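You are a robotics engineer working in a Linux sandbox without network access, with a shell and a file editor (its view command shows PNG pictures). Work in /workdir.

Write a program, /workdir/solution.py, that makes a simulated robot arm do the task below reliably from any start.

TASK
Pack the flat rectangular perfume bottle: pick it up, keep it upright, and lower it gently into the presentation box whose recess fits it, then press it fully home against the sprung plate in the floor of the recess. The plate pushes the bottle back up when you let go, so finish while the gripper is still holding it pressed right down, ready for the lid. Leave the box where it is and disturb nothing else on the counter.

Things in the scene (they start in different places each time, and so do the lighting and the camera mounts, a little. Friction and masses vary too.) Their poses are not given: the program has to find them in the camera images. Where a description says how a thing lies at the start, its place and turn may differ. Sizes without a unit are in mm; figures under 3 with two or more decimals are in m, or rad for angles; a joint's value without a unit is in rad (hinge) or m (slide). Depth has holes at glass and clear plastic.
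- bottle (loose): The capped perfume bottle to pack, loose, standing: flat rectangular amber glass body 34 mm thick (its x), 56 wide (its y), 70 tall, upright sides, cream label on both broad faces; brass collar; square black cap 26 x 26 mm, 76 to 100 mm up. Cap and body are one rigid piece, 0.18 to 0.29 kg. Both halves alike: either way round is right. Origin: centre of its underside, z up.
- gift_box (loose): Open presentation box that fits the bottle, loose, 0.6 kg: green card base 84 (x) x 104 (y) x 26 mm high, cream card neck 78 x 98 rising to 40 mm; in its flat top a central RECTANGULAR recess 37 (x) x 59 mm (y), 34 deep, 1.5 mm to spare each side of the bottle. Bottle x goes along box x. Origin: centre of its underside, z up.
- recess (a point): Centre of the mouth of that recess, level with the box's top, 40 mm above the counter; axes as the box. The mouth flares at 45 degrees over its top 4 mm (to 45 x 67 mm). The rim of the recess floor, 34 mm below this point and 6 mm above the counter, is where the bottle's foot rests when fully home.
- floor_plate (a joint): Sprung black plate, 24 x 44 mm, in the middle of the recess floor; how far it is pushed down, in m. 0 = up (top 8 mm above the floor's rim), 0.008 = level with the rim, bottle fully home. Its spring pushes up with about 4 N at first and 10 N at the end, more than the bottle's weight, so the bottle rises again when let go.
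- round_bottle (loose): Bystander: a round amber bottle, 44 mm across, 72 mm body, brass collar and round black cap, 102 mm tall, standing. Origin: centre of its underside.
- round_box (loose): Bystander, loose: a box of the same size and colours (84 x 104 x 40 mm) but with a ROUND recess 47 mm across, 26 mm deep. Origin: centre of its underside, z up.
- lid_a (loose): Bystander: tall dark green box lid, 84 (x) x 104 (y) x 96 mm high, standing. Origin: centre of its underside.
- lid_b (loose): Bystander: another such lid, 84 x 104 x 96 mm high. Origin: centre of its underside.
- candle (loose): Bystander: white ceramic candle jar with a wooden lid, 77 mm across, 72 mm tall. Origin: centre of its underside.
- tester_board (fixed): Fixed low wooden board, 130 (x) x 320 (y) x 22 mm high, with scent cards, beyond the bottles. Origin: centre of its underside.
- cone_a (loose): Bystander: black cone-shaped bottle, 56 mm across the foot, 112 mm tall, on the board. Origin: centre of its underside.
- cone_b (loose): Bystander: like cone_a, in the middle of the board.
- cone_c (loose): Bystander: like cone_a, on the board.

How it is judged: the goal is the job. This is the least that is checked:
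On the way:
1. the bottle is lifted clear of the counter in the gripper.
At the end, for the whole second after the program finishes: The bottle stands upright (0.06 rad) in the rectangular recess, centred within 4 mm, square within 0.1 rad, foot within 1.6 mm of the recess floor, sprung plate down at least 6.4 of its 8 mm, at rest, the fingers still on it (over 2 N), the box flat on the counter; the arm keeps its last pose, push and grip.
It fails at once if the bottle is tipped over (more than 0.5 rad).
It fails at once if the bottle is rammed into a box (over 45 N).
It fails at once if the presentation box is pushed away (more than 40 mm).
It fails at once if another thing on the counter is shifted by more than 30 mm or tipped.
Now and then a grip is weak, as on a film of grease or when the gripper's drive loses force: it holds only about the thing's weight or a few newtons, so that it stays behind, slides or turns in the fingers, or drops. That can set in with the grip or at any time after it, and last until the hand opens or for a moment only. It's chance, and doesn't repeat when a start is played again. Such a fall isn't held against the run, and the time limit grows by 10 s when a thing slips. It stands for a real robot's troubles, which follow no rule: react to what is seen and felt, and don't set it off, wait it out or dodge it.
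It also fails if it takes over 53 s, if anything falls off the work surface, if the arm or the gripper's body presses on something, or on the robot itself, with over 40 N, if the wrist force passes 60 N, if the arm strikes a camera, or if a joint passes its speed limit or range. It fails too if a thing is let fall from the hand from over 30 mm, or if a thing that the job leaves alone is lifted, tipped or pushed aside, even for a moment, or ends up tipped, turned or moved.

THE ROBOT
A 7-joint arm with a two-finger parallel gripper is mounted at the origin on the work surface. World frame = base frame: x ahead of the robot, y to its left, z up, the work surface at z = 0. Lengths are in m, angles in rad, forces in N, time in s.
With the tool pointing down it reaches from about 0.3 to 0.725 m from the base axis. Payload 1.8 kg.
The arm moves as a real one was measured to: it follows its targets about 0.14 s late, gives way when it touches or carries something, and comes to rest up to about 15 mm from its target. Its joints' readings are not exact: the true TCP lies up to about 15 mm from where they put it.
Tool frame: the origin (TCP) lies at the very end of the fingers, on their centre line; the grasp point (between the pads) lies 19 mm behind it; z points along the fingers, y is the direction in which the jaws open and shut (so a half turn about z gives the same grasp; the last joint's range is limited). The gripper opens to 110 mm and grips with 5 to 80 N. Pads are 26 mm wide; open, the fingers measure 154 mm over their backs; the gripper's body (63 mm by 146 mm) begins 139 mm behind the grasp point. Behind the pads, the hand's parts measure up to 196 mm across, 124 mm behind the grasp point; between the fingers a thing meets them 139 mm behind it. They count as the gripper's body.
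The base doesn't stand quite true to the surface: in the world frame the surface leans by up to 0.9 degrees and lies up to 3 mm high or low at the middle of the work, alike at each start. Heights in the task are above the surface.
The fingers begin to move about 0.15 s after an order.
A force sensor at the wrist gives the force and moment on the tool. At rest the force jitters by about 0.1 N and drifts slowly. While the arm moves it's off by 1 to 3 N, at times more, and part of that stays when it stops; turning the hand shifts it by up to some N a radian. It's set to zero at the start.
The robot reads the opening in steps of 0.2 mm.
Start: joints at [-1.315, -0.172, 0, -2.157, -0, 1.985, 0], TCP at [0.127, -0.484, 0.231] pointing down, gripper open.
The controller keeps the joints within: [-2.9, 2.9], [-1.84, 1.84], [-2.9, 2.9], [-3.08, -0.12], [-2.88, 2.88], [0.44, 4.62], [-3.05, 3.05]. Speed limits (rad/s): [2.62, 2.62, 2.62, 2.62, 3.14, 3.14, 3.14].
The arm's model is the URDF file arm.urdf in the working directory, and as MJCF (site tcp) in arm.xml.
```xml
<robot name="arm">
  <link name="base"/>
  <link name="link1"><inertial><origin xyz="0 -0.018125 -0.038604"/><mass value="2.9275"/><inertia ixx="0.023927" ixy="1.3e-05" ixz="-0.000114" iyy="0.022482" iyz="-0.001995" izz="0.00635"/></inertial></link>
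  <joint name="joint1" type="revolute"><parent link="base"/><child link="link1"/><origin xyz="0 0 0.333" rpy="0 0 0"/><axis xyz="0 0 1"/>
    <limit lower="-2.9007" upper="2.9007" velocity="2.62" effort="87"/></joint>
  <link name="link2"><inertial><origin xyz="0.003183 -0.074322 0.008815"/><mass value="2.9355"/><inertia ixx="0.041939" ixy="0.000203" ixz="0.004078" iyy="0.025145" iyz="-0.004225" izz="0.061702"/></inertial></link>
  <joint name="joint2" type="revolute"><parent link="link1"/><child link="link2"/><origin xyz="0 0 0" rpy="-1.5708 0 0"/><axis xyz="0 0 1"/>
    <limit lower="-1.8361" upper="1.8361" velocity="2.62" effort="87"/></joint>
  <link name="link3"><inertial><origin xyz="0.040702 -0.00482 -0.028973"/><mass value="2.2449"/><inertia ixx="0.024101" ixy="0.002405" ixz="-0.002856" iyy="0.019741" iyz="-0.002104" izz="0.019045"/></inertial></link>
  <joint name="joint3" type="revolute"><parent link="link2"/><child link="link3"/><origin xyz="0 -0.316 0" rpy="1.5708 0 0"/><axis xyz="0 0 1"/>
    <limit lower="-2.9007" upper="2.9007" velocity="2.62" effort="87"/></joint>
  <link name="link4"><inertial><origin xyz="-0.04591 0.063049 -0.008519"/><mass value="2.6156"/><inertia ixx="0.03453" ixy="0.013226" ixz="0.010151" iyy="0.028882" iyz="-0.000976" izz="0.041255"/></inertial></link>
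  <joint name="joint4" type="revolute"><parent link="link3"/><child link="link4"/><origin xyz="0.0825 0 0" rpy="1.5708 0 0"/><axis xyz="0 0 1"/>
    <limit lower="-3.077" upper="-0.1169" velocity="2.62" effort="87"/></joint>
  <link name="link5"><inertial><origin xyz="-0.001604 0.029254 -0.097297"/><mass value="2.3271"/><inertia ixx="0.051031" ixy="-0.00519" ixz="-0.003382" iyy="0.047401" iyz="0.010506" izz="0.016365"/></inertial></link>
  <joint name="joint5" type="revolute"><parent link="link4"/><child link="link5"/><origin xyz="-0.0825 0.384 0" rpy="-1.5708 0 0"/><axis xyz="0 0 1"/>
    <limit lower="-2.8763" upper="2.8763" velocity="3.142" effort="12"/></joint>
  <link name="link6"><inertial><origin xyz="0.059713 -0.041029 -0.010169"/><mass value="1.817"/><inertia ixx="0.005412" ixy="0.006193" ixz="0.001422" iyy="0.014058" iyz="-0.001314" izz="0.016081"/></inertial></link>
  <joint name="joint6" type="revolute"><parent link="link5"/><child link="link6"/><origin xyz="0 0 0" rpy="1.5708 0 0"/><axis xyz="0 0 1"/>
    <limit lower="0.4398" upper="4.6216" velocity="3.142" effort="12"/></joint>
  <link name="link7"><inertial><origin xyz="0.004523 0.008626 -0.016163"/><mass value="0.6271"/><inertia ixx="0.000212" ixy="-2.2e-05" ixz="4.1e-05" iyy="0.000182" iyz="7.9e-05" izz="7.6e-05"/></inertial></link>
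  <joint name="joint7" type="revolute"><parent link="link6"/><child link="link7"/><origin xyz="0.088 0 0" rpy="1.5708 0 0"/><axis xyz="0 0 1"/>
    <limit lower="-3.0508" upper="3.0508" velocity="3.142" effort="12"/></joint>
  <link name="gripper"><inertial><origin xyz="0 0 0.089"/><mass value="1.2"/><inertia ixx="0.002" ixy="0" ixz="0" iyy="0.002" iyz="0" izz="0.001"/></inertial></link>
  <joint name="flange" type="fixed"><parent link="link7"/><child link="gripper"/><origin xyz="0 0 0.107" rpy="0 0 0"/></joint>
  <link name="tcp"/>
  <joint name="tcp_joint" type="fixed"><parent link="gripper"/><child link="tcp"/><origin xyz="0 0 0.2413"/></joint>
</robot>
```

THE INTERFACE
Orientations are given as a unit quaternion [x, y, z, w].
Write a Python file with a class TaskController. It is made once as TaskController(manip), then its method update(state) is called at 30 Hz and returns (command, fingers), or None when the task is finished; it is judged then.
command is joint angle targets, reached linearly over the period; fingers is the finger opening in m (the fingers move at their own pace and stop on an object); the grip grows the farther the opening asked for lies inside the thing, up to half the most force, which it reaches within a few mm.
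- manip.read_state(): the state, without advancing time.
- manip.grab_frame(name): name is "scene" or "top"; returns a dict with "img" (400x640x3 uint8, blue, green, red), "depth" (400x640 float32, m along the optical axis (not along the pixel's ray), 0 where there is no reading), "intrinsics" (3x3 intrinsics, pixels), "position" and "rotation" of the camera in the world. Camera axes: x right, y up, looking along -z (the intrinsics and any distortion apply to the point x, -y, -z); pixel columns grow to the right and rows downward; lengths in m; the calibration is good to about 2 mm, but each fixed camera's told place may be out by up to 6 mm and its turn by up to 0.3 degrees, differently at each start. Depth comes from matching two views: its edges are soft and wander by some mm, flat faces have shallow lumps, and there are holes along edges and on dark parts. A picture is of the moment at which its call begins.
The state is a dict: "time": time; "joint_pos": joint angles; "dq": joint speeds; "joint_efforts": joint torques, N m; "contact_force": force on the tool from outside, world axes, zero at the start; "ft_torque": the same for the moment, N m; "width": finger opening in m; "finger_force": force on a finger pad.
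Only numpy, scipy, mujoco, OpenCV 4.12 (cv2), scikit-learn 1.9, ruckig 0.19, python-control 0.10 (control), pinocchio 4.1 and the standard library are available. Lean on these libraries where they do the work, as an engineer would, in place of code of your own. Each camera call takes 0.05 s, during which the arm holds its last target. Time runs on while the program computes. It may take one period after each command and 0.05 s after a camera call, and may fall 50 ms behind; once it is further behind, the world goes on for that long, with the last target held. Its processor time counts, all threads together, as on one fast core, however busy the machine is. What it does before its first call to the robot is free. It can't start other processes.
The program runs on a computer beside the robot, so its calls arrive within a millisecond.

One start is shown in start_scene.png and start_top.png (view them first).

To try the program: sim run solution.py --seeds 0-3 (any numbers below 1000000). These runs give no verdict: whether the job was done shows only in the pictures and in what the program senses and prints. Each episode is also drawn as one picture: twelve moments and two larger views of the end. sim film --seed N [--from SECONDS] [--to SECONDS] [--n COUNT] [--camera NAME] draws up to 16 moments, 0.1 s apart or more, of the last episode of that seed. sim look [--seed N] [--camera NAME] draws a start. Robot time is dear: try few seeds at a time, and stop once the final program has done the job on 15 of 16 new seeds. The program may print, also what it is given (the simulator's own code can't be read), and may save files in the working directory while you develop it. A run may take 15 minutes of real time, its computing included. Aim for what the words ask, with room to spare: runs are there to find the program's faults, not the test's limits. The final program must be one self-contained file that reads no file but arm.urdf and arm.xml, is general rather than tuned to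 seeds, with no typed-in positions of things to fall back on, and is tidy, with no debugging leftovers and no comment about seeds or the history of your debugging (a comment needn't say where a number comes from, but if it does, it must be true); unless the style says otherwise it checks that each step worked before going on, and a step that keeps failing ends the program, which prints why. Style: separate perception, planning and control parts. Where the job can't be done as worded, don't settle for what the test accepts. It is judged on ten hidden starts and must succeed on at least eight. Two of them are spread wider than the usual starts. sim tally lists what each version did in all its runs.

View /workdir/start_scene.png

View /workdir/start_top.png

```bash
cd /workdir; ls -la; cat arm.xml; sim --help; sim run --help; sim look --help; sim film --help; nproc; python3 -V
```

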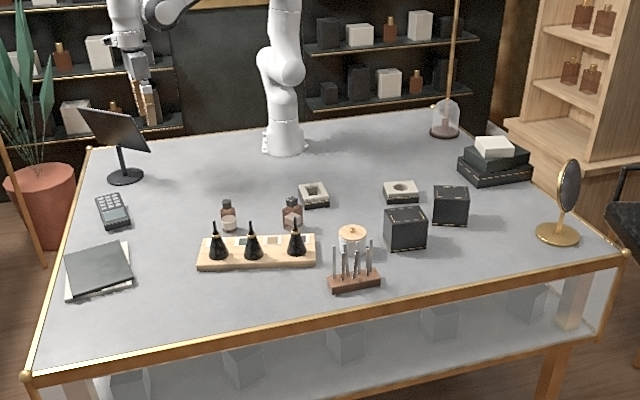

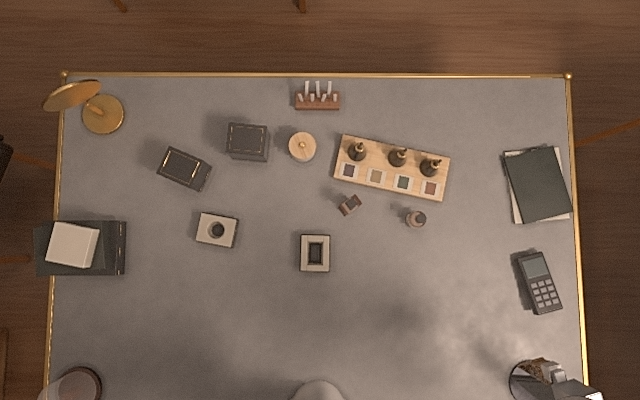

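```text
total 748
drwxr-xr-x  3 agent agent   4096 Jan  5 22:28 .
drwxr-xr-x 23 root  root    4096 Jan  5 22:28 ..
-rw-r--r--  1 agent agent   3548 Jan  1  1970 arm.urdf
-rw-r--r--  1 agent agent   2515 Jan  1  1970 arm.xml
drwxr-xr-x  2 agent agent   4096 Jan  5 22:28 pics
-rw-r--r--  1 agent agent 389167 Jan  1  1970 start_scene.png
-rw-r--r--  1 agent agent 350912 Jan  1  1970 start_top.png
<mujoco model="arm">
  <compiler angle="radian" eulerseq="XYZ"/>
  <worldbody>
    <body name="link1" pos="0 0 0.333" euler="0 0 0">
      <joint name="joint1" axis="0 0 1" range="-2.9007 2.9007" armature="0.22"/>
      <inertial pos="0 -0.018125 -0.038604" mass="2.9275" fullinertia="0.023927 0.022482 0.00635 1.3e-05 -0.000114 -0.001995"/>
      <body name="link2" pos="0 0 0" euler="-1.5708 0 0">
        <joint name="joint2" axis="0 0 1" range="-1.8361 1.8361" armature="0.194"/>
        <inertial pos="0.003183 -0.074322 0.008815" mass="2.9355" fullinertia="0.041939 0.025145 0.061702 0.000203 0.004078 -0.004225"/>
        <body name="link3" pos="0 -0.316 0" euler="1.5708 0 0">
          <joint name="joint3" axis="0 0 1" range="-2.9007 2.9007" armature="0.172"/>
          <inertial pos="0.040702 -0.00482 -0.028973" mass="2.2449" fullinertia="0.024101 0.019741 0.019045 0.002405 -0.002856 -0.002104"/>
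          <body name="link4" pos="0.0825 0 0" euler="1.5708 0 0">
            <joint name="joint4" axis="0 0 1" range="-3.077 -0.1169" armature="0.162"/>
            <inertial pos="-0.04591 0.063049 -0.008519" mass="2.6156" fullinertia="0.03453 0.028882 0.041255 0.013226 0.010151 -0.000976"/>
            <body name="link5" pos="-0.0825 0.384 0" euler="-1.5708 0 0">
              <joint name="joint5" axis="0 0 1" range="-2.8763 2.8763" armature="0.018"/>
              <inertial pos="-0.001604 0.029254 -0.097297" mass="2.3271" fullinertia="0.051031 0.047401 0.016365 -0.00519 -0.003382 0.010506"/>
              <body name="link6" pos="0 0 0" euler="1.5708 0 0">
                <joint name="joint6" axis="0 0 1" range="0.4398 4.6216" armature="0.047"/>
                <inertial pos="0.059713 -0.041029 -0.010169" mass="1.817" fullinertia="0.005412 0.014058 0.016081 0.006193 0.001422 -0.001314"/>
                <body name="link7" pos="0.088 0 0" euler="1.5708 0 0">
                  <joint name="joint7" axis="0 0 1" range="-3.0508 3.0508" armature="0.038"/>
                  <inertial pos="0.004523 0.008626 -0.016163" mass="0.6271" fullinertia="0.000212 0.000182 7.6e-05 -2.2e-05 4.1e-05 7.9e-05"/>
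                  <body name="gripper" pos="0 0 0.107" euler="0 0 0">
                    <inertial pos="0 0 0.089" mass="1.2" diaginertia="0.002 0.002 0.001"/>
                    <site name="tcp" pos="0 0 0.2413"/>
                  </body>
                </body>
              </body>
            </body>
          </body>
        </body>
      </body>
    </body>
  </worldbody>
</mujoco>usage: sim [-h] {run,look,film,tally} ...

positional arguments:
  {run,look,film,tally}

options:
  -h, --help            show this help message and exit
usage: sim run [-h] [--seeds SEEDS] [--film] program

positional arguments:
  program

options:
  -h, --help     show this help message and exit
  --seeds SEEDS
  --film
usage: sim look [-h] [--seed SEED] [--camera CAMERA]

options:
  -h, --help       show this help message and exit
  --seed SEED
  --camera CAMERA
usage: sim film [-h] [--seed SEED] [--from START] [--to STOP] [--n N]
                [--camera CAMERA]

options:
  -h, --help       show this help message and exit
  --seed SEED
  --from START
  --to STOP
  --n N
  --camera CAMERA
4
Python 3.13.15
```

```bash
cd /workdir; mkdir -p dev; cat > dev/cap.py <<'E'
import numpy as np, pickle, os, time
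class TaskController:
    def __init__(s,m): s.m=m
    def update(s,st):
        d={n:[s.m.grab_frame(n) for _ in range(3)] for n in ('top','scene')}
        d['st']=st
        i=len([f for f in os.listdir('/workdir/dev') if f.startswith('start')])
        pickle.dump(d,open(f'/workdir/dev/start{i}.pkl','wb'))
        print(i,st)
        for n in ('top','scene'): print({k:v for k,v in d[n][0].items() if k not in('img','depth')})
        return None
E
time sim run dev/cap.py --seeds 0; sim look --seed 1; ls dev pics; sim tally
```

```text
seed 0: ran (1.6 s)
  peaks (forces smoothed over 0.04 s; joint_speed as a share of its limit): {'wrist_N': 0.06, 'joint_speed': 0.0}
  printed:
    0 {'time': 0.0, 'joint_pos': array([-1.31500864e+00, -1.72523899e-01,  2.53294503e-05, -2.15731092e+00,
           -1.48902998e-07,  1.98512195e+00,  1.62538321e-05]), 'dq': array([-9.63115321e-04, -5.77529874e-04, -1.07592074e-03,  6.00443657e-05,
            4.97526706e-04,  1.74790778e-03,  4.61737523e-04]), 'joint_efforts': array([  0.16863597, -26.70163695,   0.16366036,  25.13697138,
             0.73571869,   2.65536034,   0.03270102]), 'contact_force': array([0., 0., 0.]), 'ft_torque': array([-0.00235917, -0.001526  , -0.00354856]), 'finger_force': 0.0, 'width': 0.110432}
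    {'intrinsics': array([[415.27705944,   0.        , 315.78885957],
           [  0.        , 415.27705944, 199.86601806],
           [  0.        ,   0.        ,   1.        ]]), 'position': array([ 0.46945866, -0.01380258,  1.19441361]), 'rotation': array([-0.03012171,  0.02610796,  0.709227  , -0.70385234])}
    {'intrinsics': array([[523.7635671 ,   0.        , 324.22516613],
           [  0.        , 523.7635671 , 202.82938718],
           [  0.        ,   0.        ,   1.        ]]), 'position': array([ 1.88671959, -0.3408118 ,  0.88299721]), 'rotation': array([0.39242491, 0.29910385, 0.53571991, 0.68523262])}
1 run
picture: /workdir/pics/look_1.png
dev:
cap.py
start0.pkl

pics:
look_1.png
version 1, dev/cap.py: 1 runs, on seeds 0; peak wrist force 0 N, highest fall 0 mm, largest shift of a thing to be left alone 0 mm
The program as it stands hasn't run.

real	0m3.493s
user	0m0.024s
sys	0m0.004s
```

```bash
cd /workdir; sim run dev/cap.py --seeds 1 >/dev/null; for i in 2 3 4 5 6 7; do sim run dev/cap.py --seeds $i | grep -A3 intrin| grep posi; done; cat > dev/v.py <<'E'
import pickle,cv2,numpy as np
from scipy.spatial.transform import Rotation as R
def cloud(f):
    K=f['intrinsics'];v,u=np.mgrid[:400,:640];d=f['depth']
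    p=np.stack([(u-K[0,2])/K[0,0]*d,-(v-K[1,2])/K[1,1]*d,-d],-1)
    return p@R.from_quat(f['rotation']).as_matrix().T+f['position']
def zimg(f,hi=.12):
    z=cloud(f)[...,2]; im=cv2.applyColorMap(np.clip((z+.01)/hi*255,0,255).astype('u1'),cv2.COLORMAP_TURBO); im[f['depth']==0]=255; return im
if __name__=='__main__':
    D=[pickle.load(open(f'dev/start{i}.pkl','rb')) for i in range(8)]
    ims=[d['top'][0]['img'][60:360,100:540] for d in D]
    cv2.imwrite('pics/a.png',np.vstack([np.hstack(ims[:4]),np.hstack(ims[4:])]))
    d=D[0];rows=[]
    for n,(x,y) in (('top',(190,170)),('scene',(190,150))):
        f=d[n][0]
        rows.append(np.vstack([cv2.resize(a[y:y+110,x:x+250],None,fx=4,fy=4,interpolation=cv2.INTER_NEAREST) for a in (f['img'],zimg(f))]))
    cv2.imwrite('pics/b.png',np.hstack(rows))
E
python3 dev/v.py
```

View /workdir/pics/a.png

View /workdir/pics/b.png

```text
           [  0.        ,   0.        ,   1.        ]]), 'position': array([0.46367686, 0.01351038, 1.2210706 ]), 'rotation': array([ 0.02380474, -0.03595894, -0.70092894,  0.7119262 ])}
           [  0.        ,   0.        ,   1.        ]]), 'position': array([ 1.90586876, -0.33453887,  0.86860301]), 'rotation': array([0.38640968, 0.30856013, 0.53070165, 0.68835599])}
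           [  0.        ,   0.        ,   1.        ]]), 'position': array([ 0.47671514, -0.00329411,  1.22169981]), 'rotation': array([ 0.02548256, -0.01304668, -0.69871789,  0.71482427])}
           [  0.        ,   0.        ,   1.        ]]), 'position': array([ 1.90510612, -0.34998947,  0.86976127]), 'rotation': array([0.38945539, 0.30326518, 0.53337481, 0.68692506])}
           [  0.        ,   0.        ,   1.        ]]), 'position': array([ 0.45328147, -0.01653174,  1.21902197]), 'rotation': array([ 0.04099862, -0.0243865 , -0.70249713,  0.71008605])}
           [  0.        ,   0.        ,   1.        ]]), 'position': array([ 1.90267474, -0.3249046 ,  0.86963195]), 'rotation': array([0.39506698, 0.30886634, 0.52982872, 0.68396287])}
           [  0.        ,   0.        ,   1.        ]]), 'position': array([0.46204219, 0.00851375, 1.20679924]), 'rotation': array([-0.02287877,  0.02998114,  0.71212333, -0.70104069])}
           [  0.        ,   0.        ,   1.        ]]), 'position': array([ 1.89289323, -0.35290147,  0.86870291]), 'rotation': array([0.39781219, 0.29811217, 0.53871384, 0.68019262])}
           [  0.        ,   0.        ,   1.        ]]), 'position': array([ 0.48923274, -0.0175015 ,  1.20869511]), 'rotation': array([ 0.02452325, -0.0202678 , -0.7023089 ,  0.71116105])}
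           [  0.        ,   0.        ,   1.        ]]), 'position': array([ 1.88829878, -0.34654965,  0.87547356]), 'rotation': array([0.39387345, 0.29903048, 0.53203106, 0.68730447])}
           [  0.        ,   0.        ,   1.        ]]), 'position': array([ 0.4488067 , -0.01269922,  1.19972834]), 'rotation': array([ 0.04095315, -0.0243242 , -0.69613884,  0.71632527])}
           [  0.        ,   0.        ,   1.        ]]), 'position': array([ 1.88053409, -0.35767631,  0.84388988]), 'rotation': array([0.39293323, 0.30889332, 0.52020287, 0.69251525])}
```

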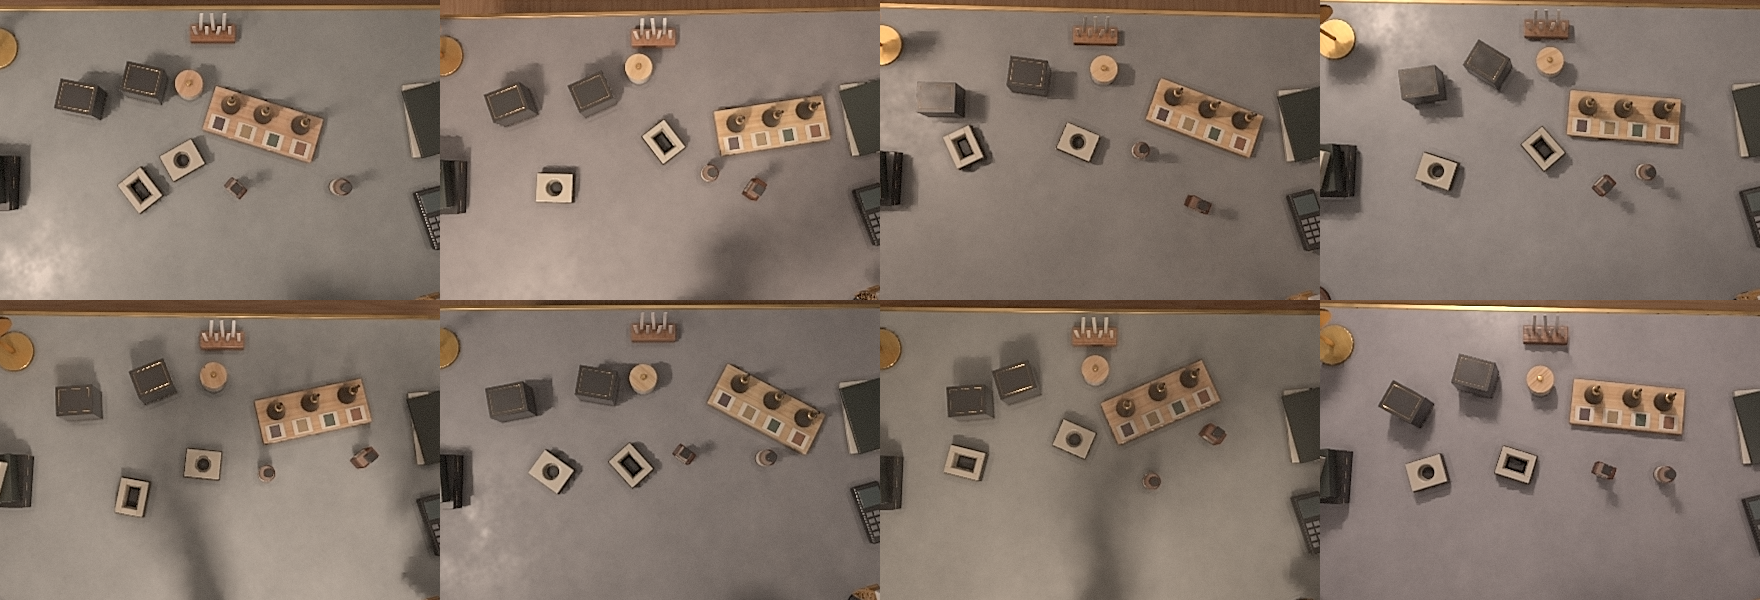

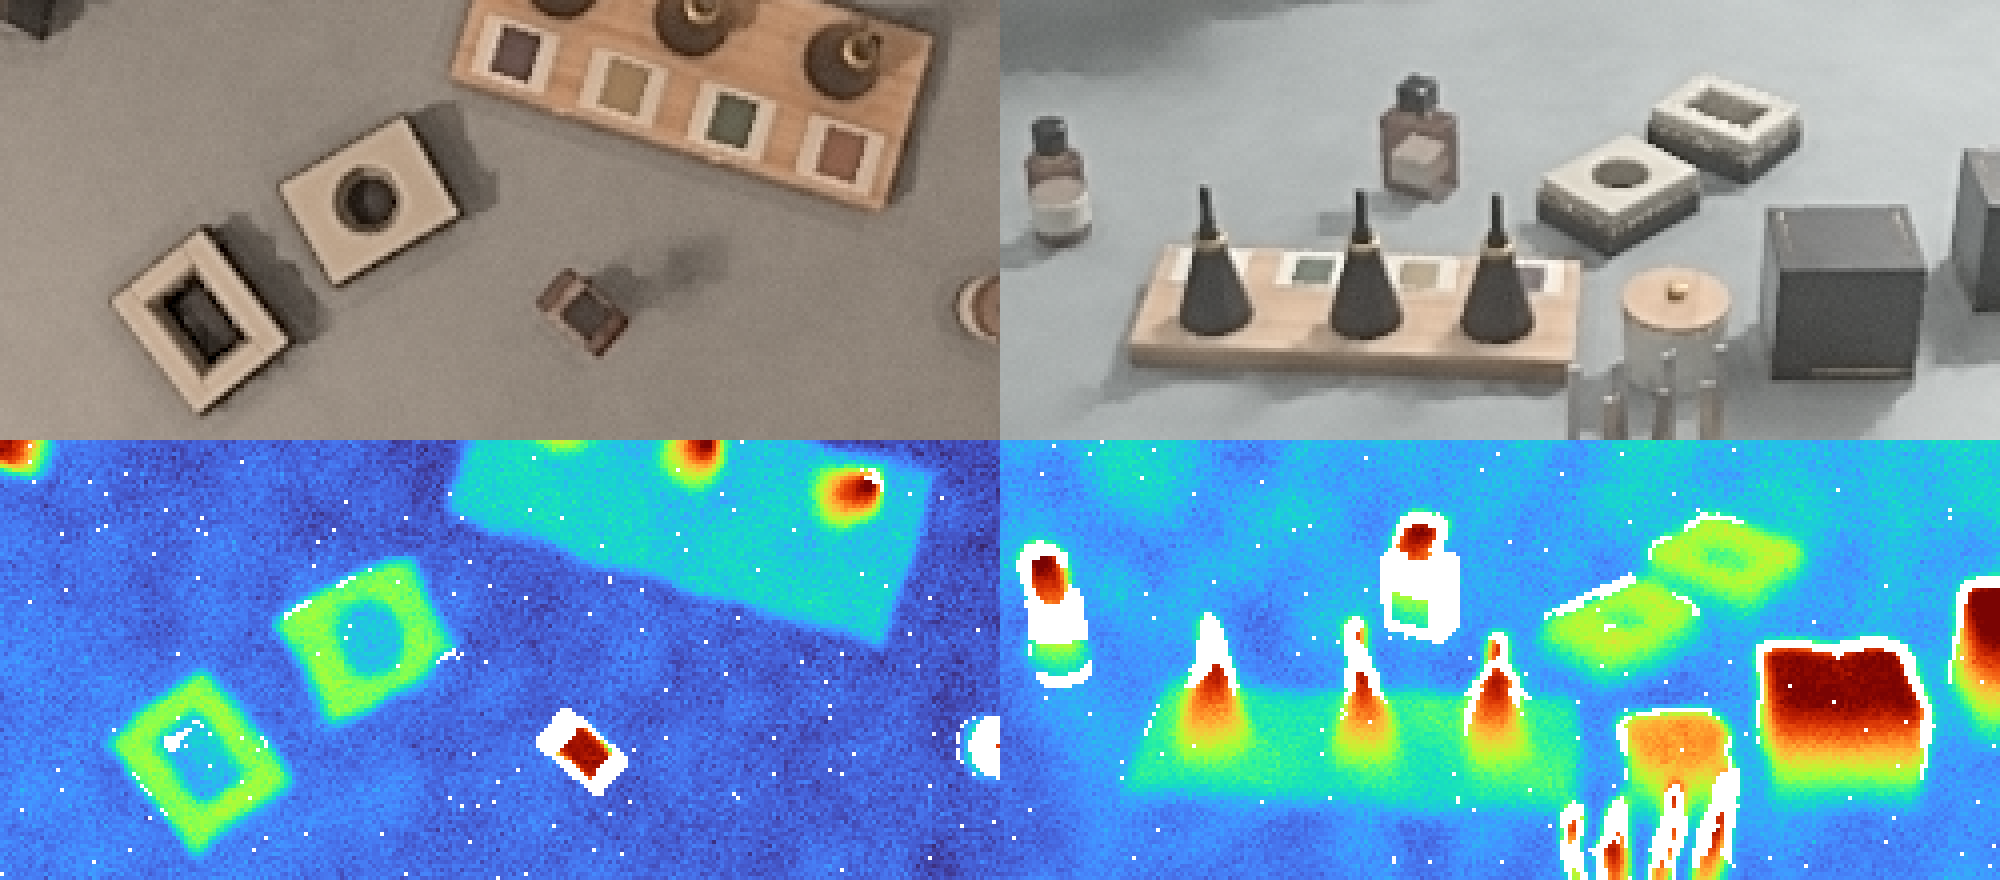

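```bash
cd /workdir; cat > dev/v2.py <<'E'
from v import *
D=[pickle.load(open(f'dev/start{i}.pkl','rb')) for i in range(8)]
def proj(f,p):
    c=(p-f['position'])@R.from_quat(f['rotation']).as_matrix();K=f['intrinsics'];return np.array([K[0,2]+K[0,0]*c[0]/-c[2],K[1,2]-K[1,1]*c[1]/-c[2]])
cols=[]
for d in D:
    for n in ('top','scene'):
        a,b=d[n][:2]; s=np.s_[280:330,200:400] if n=='top' else np.s_[270:310,150:300]
        ok=(a['depth'][s]>0)&(b['depth'][s]>0);dd=(a['depth']-b['depth'])[s]*ok
        P=cloud(a)[s][ok];A=np.c_[P[:,:2],np.ones(len(P))];c=np.linalg.lstsq(A,P[:,2])[0]
        print(n,dd.std(),cv2.blur(dd,(7,7)).std(),(P[:,2]-A@c).std(),c.round(4),(a['img'].astype(float)-b['img'])[s].std())
    f=d['top'][0];P=cloud(f)
    m=cv2.morphologyEx((f['depth']==0).astype('u1'),cv2.MORPH_OPEN,np.ones((2,2)))
    m=cv2.morphologyEx(m,cv2.MORPH_CLOSE,np.ones((11,11)))
    n,l,s,c=cv2.connectedComponentsWithStats(m)
    for i in range(1,n):
        if s[i,4]>150 and 300<c[i,0]<490 and 180<c[i,1]<300:
            u,v=c[i].astype(int);p=P[v-8:v+8,u-8:u+8].reshape(-1,3);p=p[(p[:,2]>.08)&(p[:,2]<.12)].mean(0);p[2]=.05
            g=d['scene'][0];U,V=proj(g,p).astype(int)
            cols.append(np.vstack([cv2.resize(a[y-20:y+20,x-18:x+18],None,fx=6,fy=6,interpolation=0) for a,x,y in((f['img'],u,v),(zimg(f),u,v),(g['img'],U,V),(zimg(g),U,V))]))
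print(len(cols))
cv2.imwrite('pics/a.png',np.hstack(cols[:8]));cv2.imwrite('pics/b.png',np.hstack(cols[8:]))
E
python3 dev/v2.py
```

View /workdir/pics/a.png

View /workdir/pics/b.png

```text
top 0.0033790239 0.0011585293 0.002600673203126768 [-0.0071  0.0091  0.0089] 2.587579495075143
scene 0.0047710794 0.0026781897 0.002779142812719556 [0.0012 0.0127 0.0088] 1.722751886293669
top 0.0034694423 0.0011103913 0.00281469537348353 [-0.0071  0.0136  0.0042] 2.548388946417368
scene 0.0044177035 0.0021532888 0.0025431270102657315 [-0.0024  0.0077 -0.0049] 1.693976634876105
top 0.003482143 0.0012359362 0.0027943301230246337 [-0.009   0.0088  0.0128] 3.0459926459019706
scene 0.004789589 0.0026540635 0.0027445032572872745 [-0.0094  0.0096  0.007 ] 1.588382790415739
top 0.0035506156 0.0012547188 0.0028797693394242464 [-0.0124  0.0064  0.0059] 2.821973304858381
scene 0.0048899394 0.002775996 0.0027294477143113617 [ 0.0102  0.0064 -0.0162] 1.460560089380563
top 0.0034593218 0.0011831213 0.002773287149396294 [-0.0135  0.0084  0.0066] 2.6628611911501006
scene 0.00509211 0.003041879 0.004448176686655211 [-0.0231  0.0091  0.0246] 1.7811920261304275
top 0.0034184966 0.0011797702 0.0027005158251431245 [-0.0139  0.0082  0.008 ] 2.901464824685781
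scene 0.0047707213 0.0027880284 0.0031230564284084987 [-0.0166  0.0118  0.0182] 1.6894760300675589
top 0.0034382704 0.0011327546 0.0026900076801513197 [-0.0034  0.0043  0.0104] 2.804962267720073
scene 0.004690205 0.0025007613 0.005141903357947065 [-0.0425  0.0176  0.0399] 1.8430754884629224
top 0.003398008 0.0010524031 0.0026281312412036037 [-0.0059  0.0088  0.0053] 2.820872753835829
scene 0.0048218295 0.0028212543 0.00259264306933329 [-0.0091  0.0054  0.0116] 1.6345173335208922
16
```

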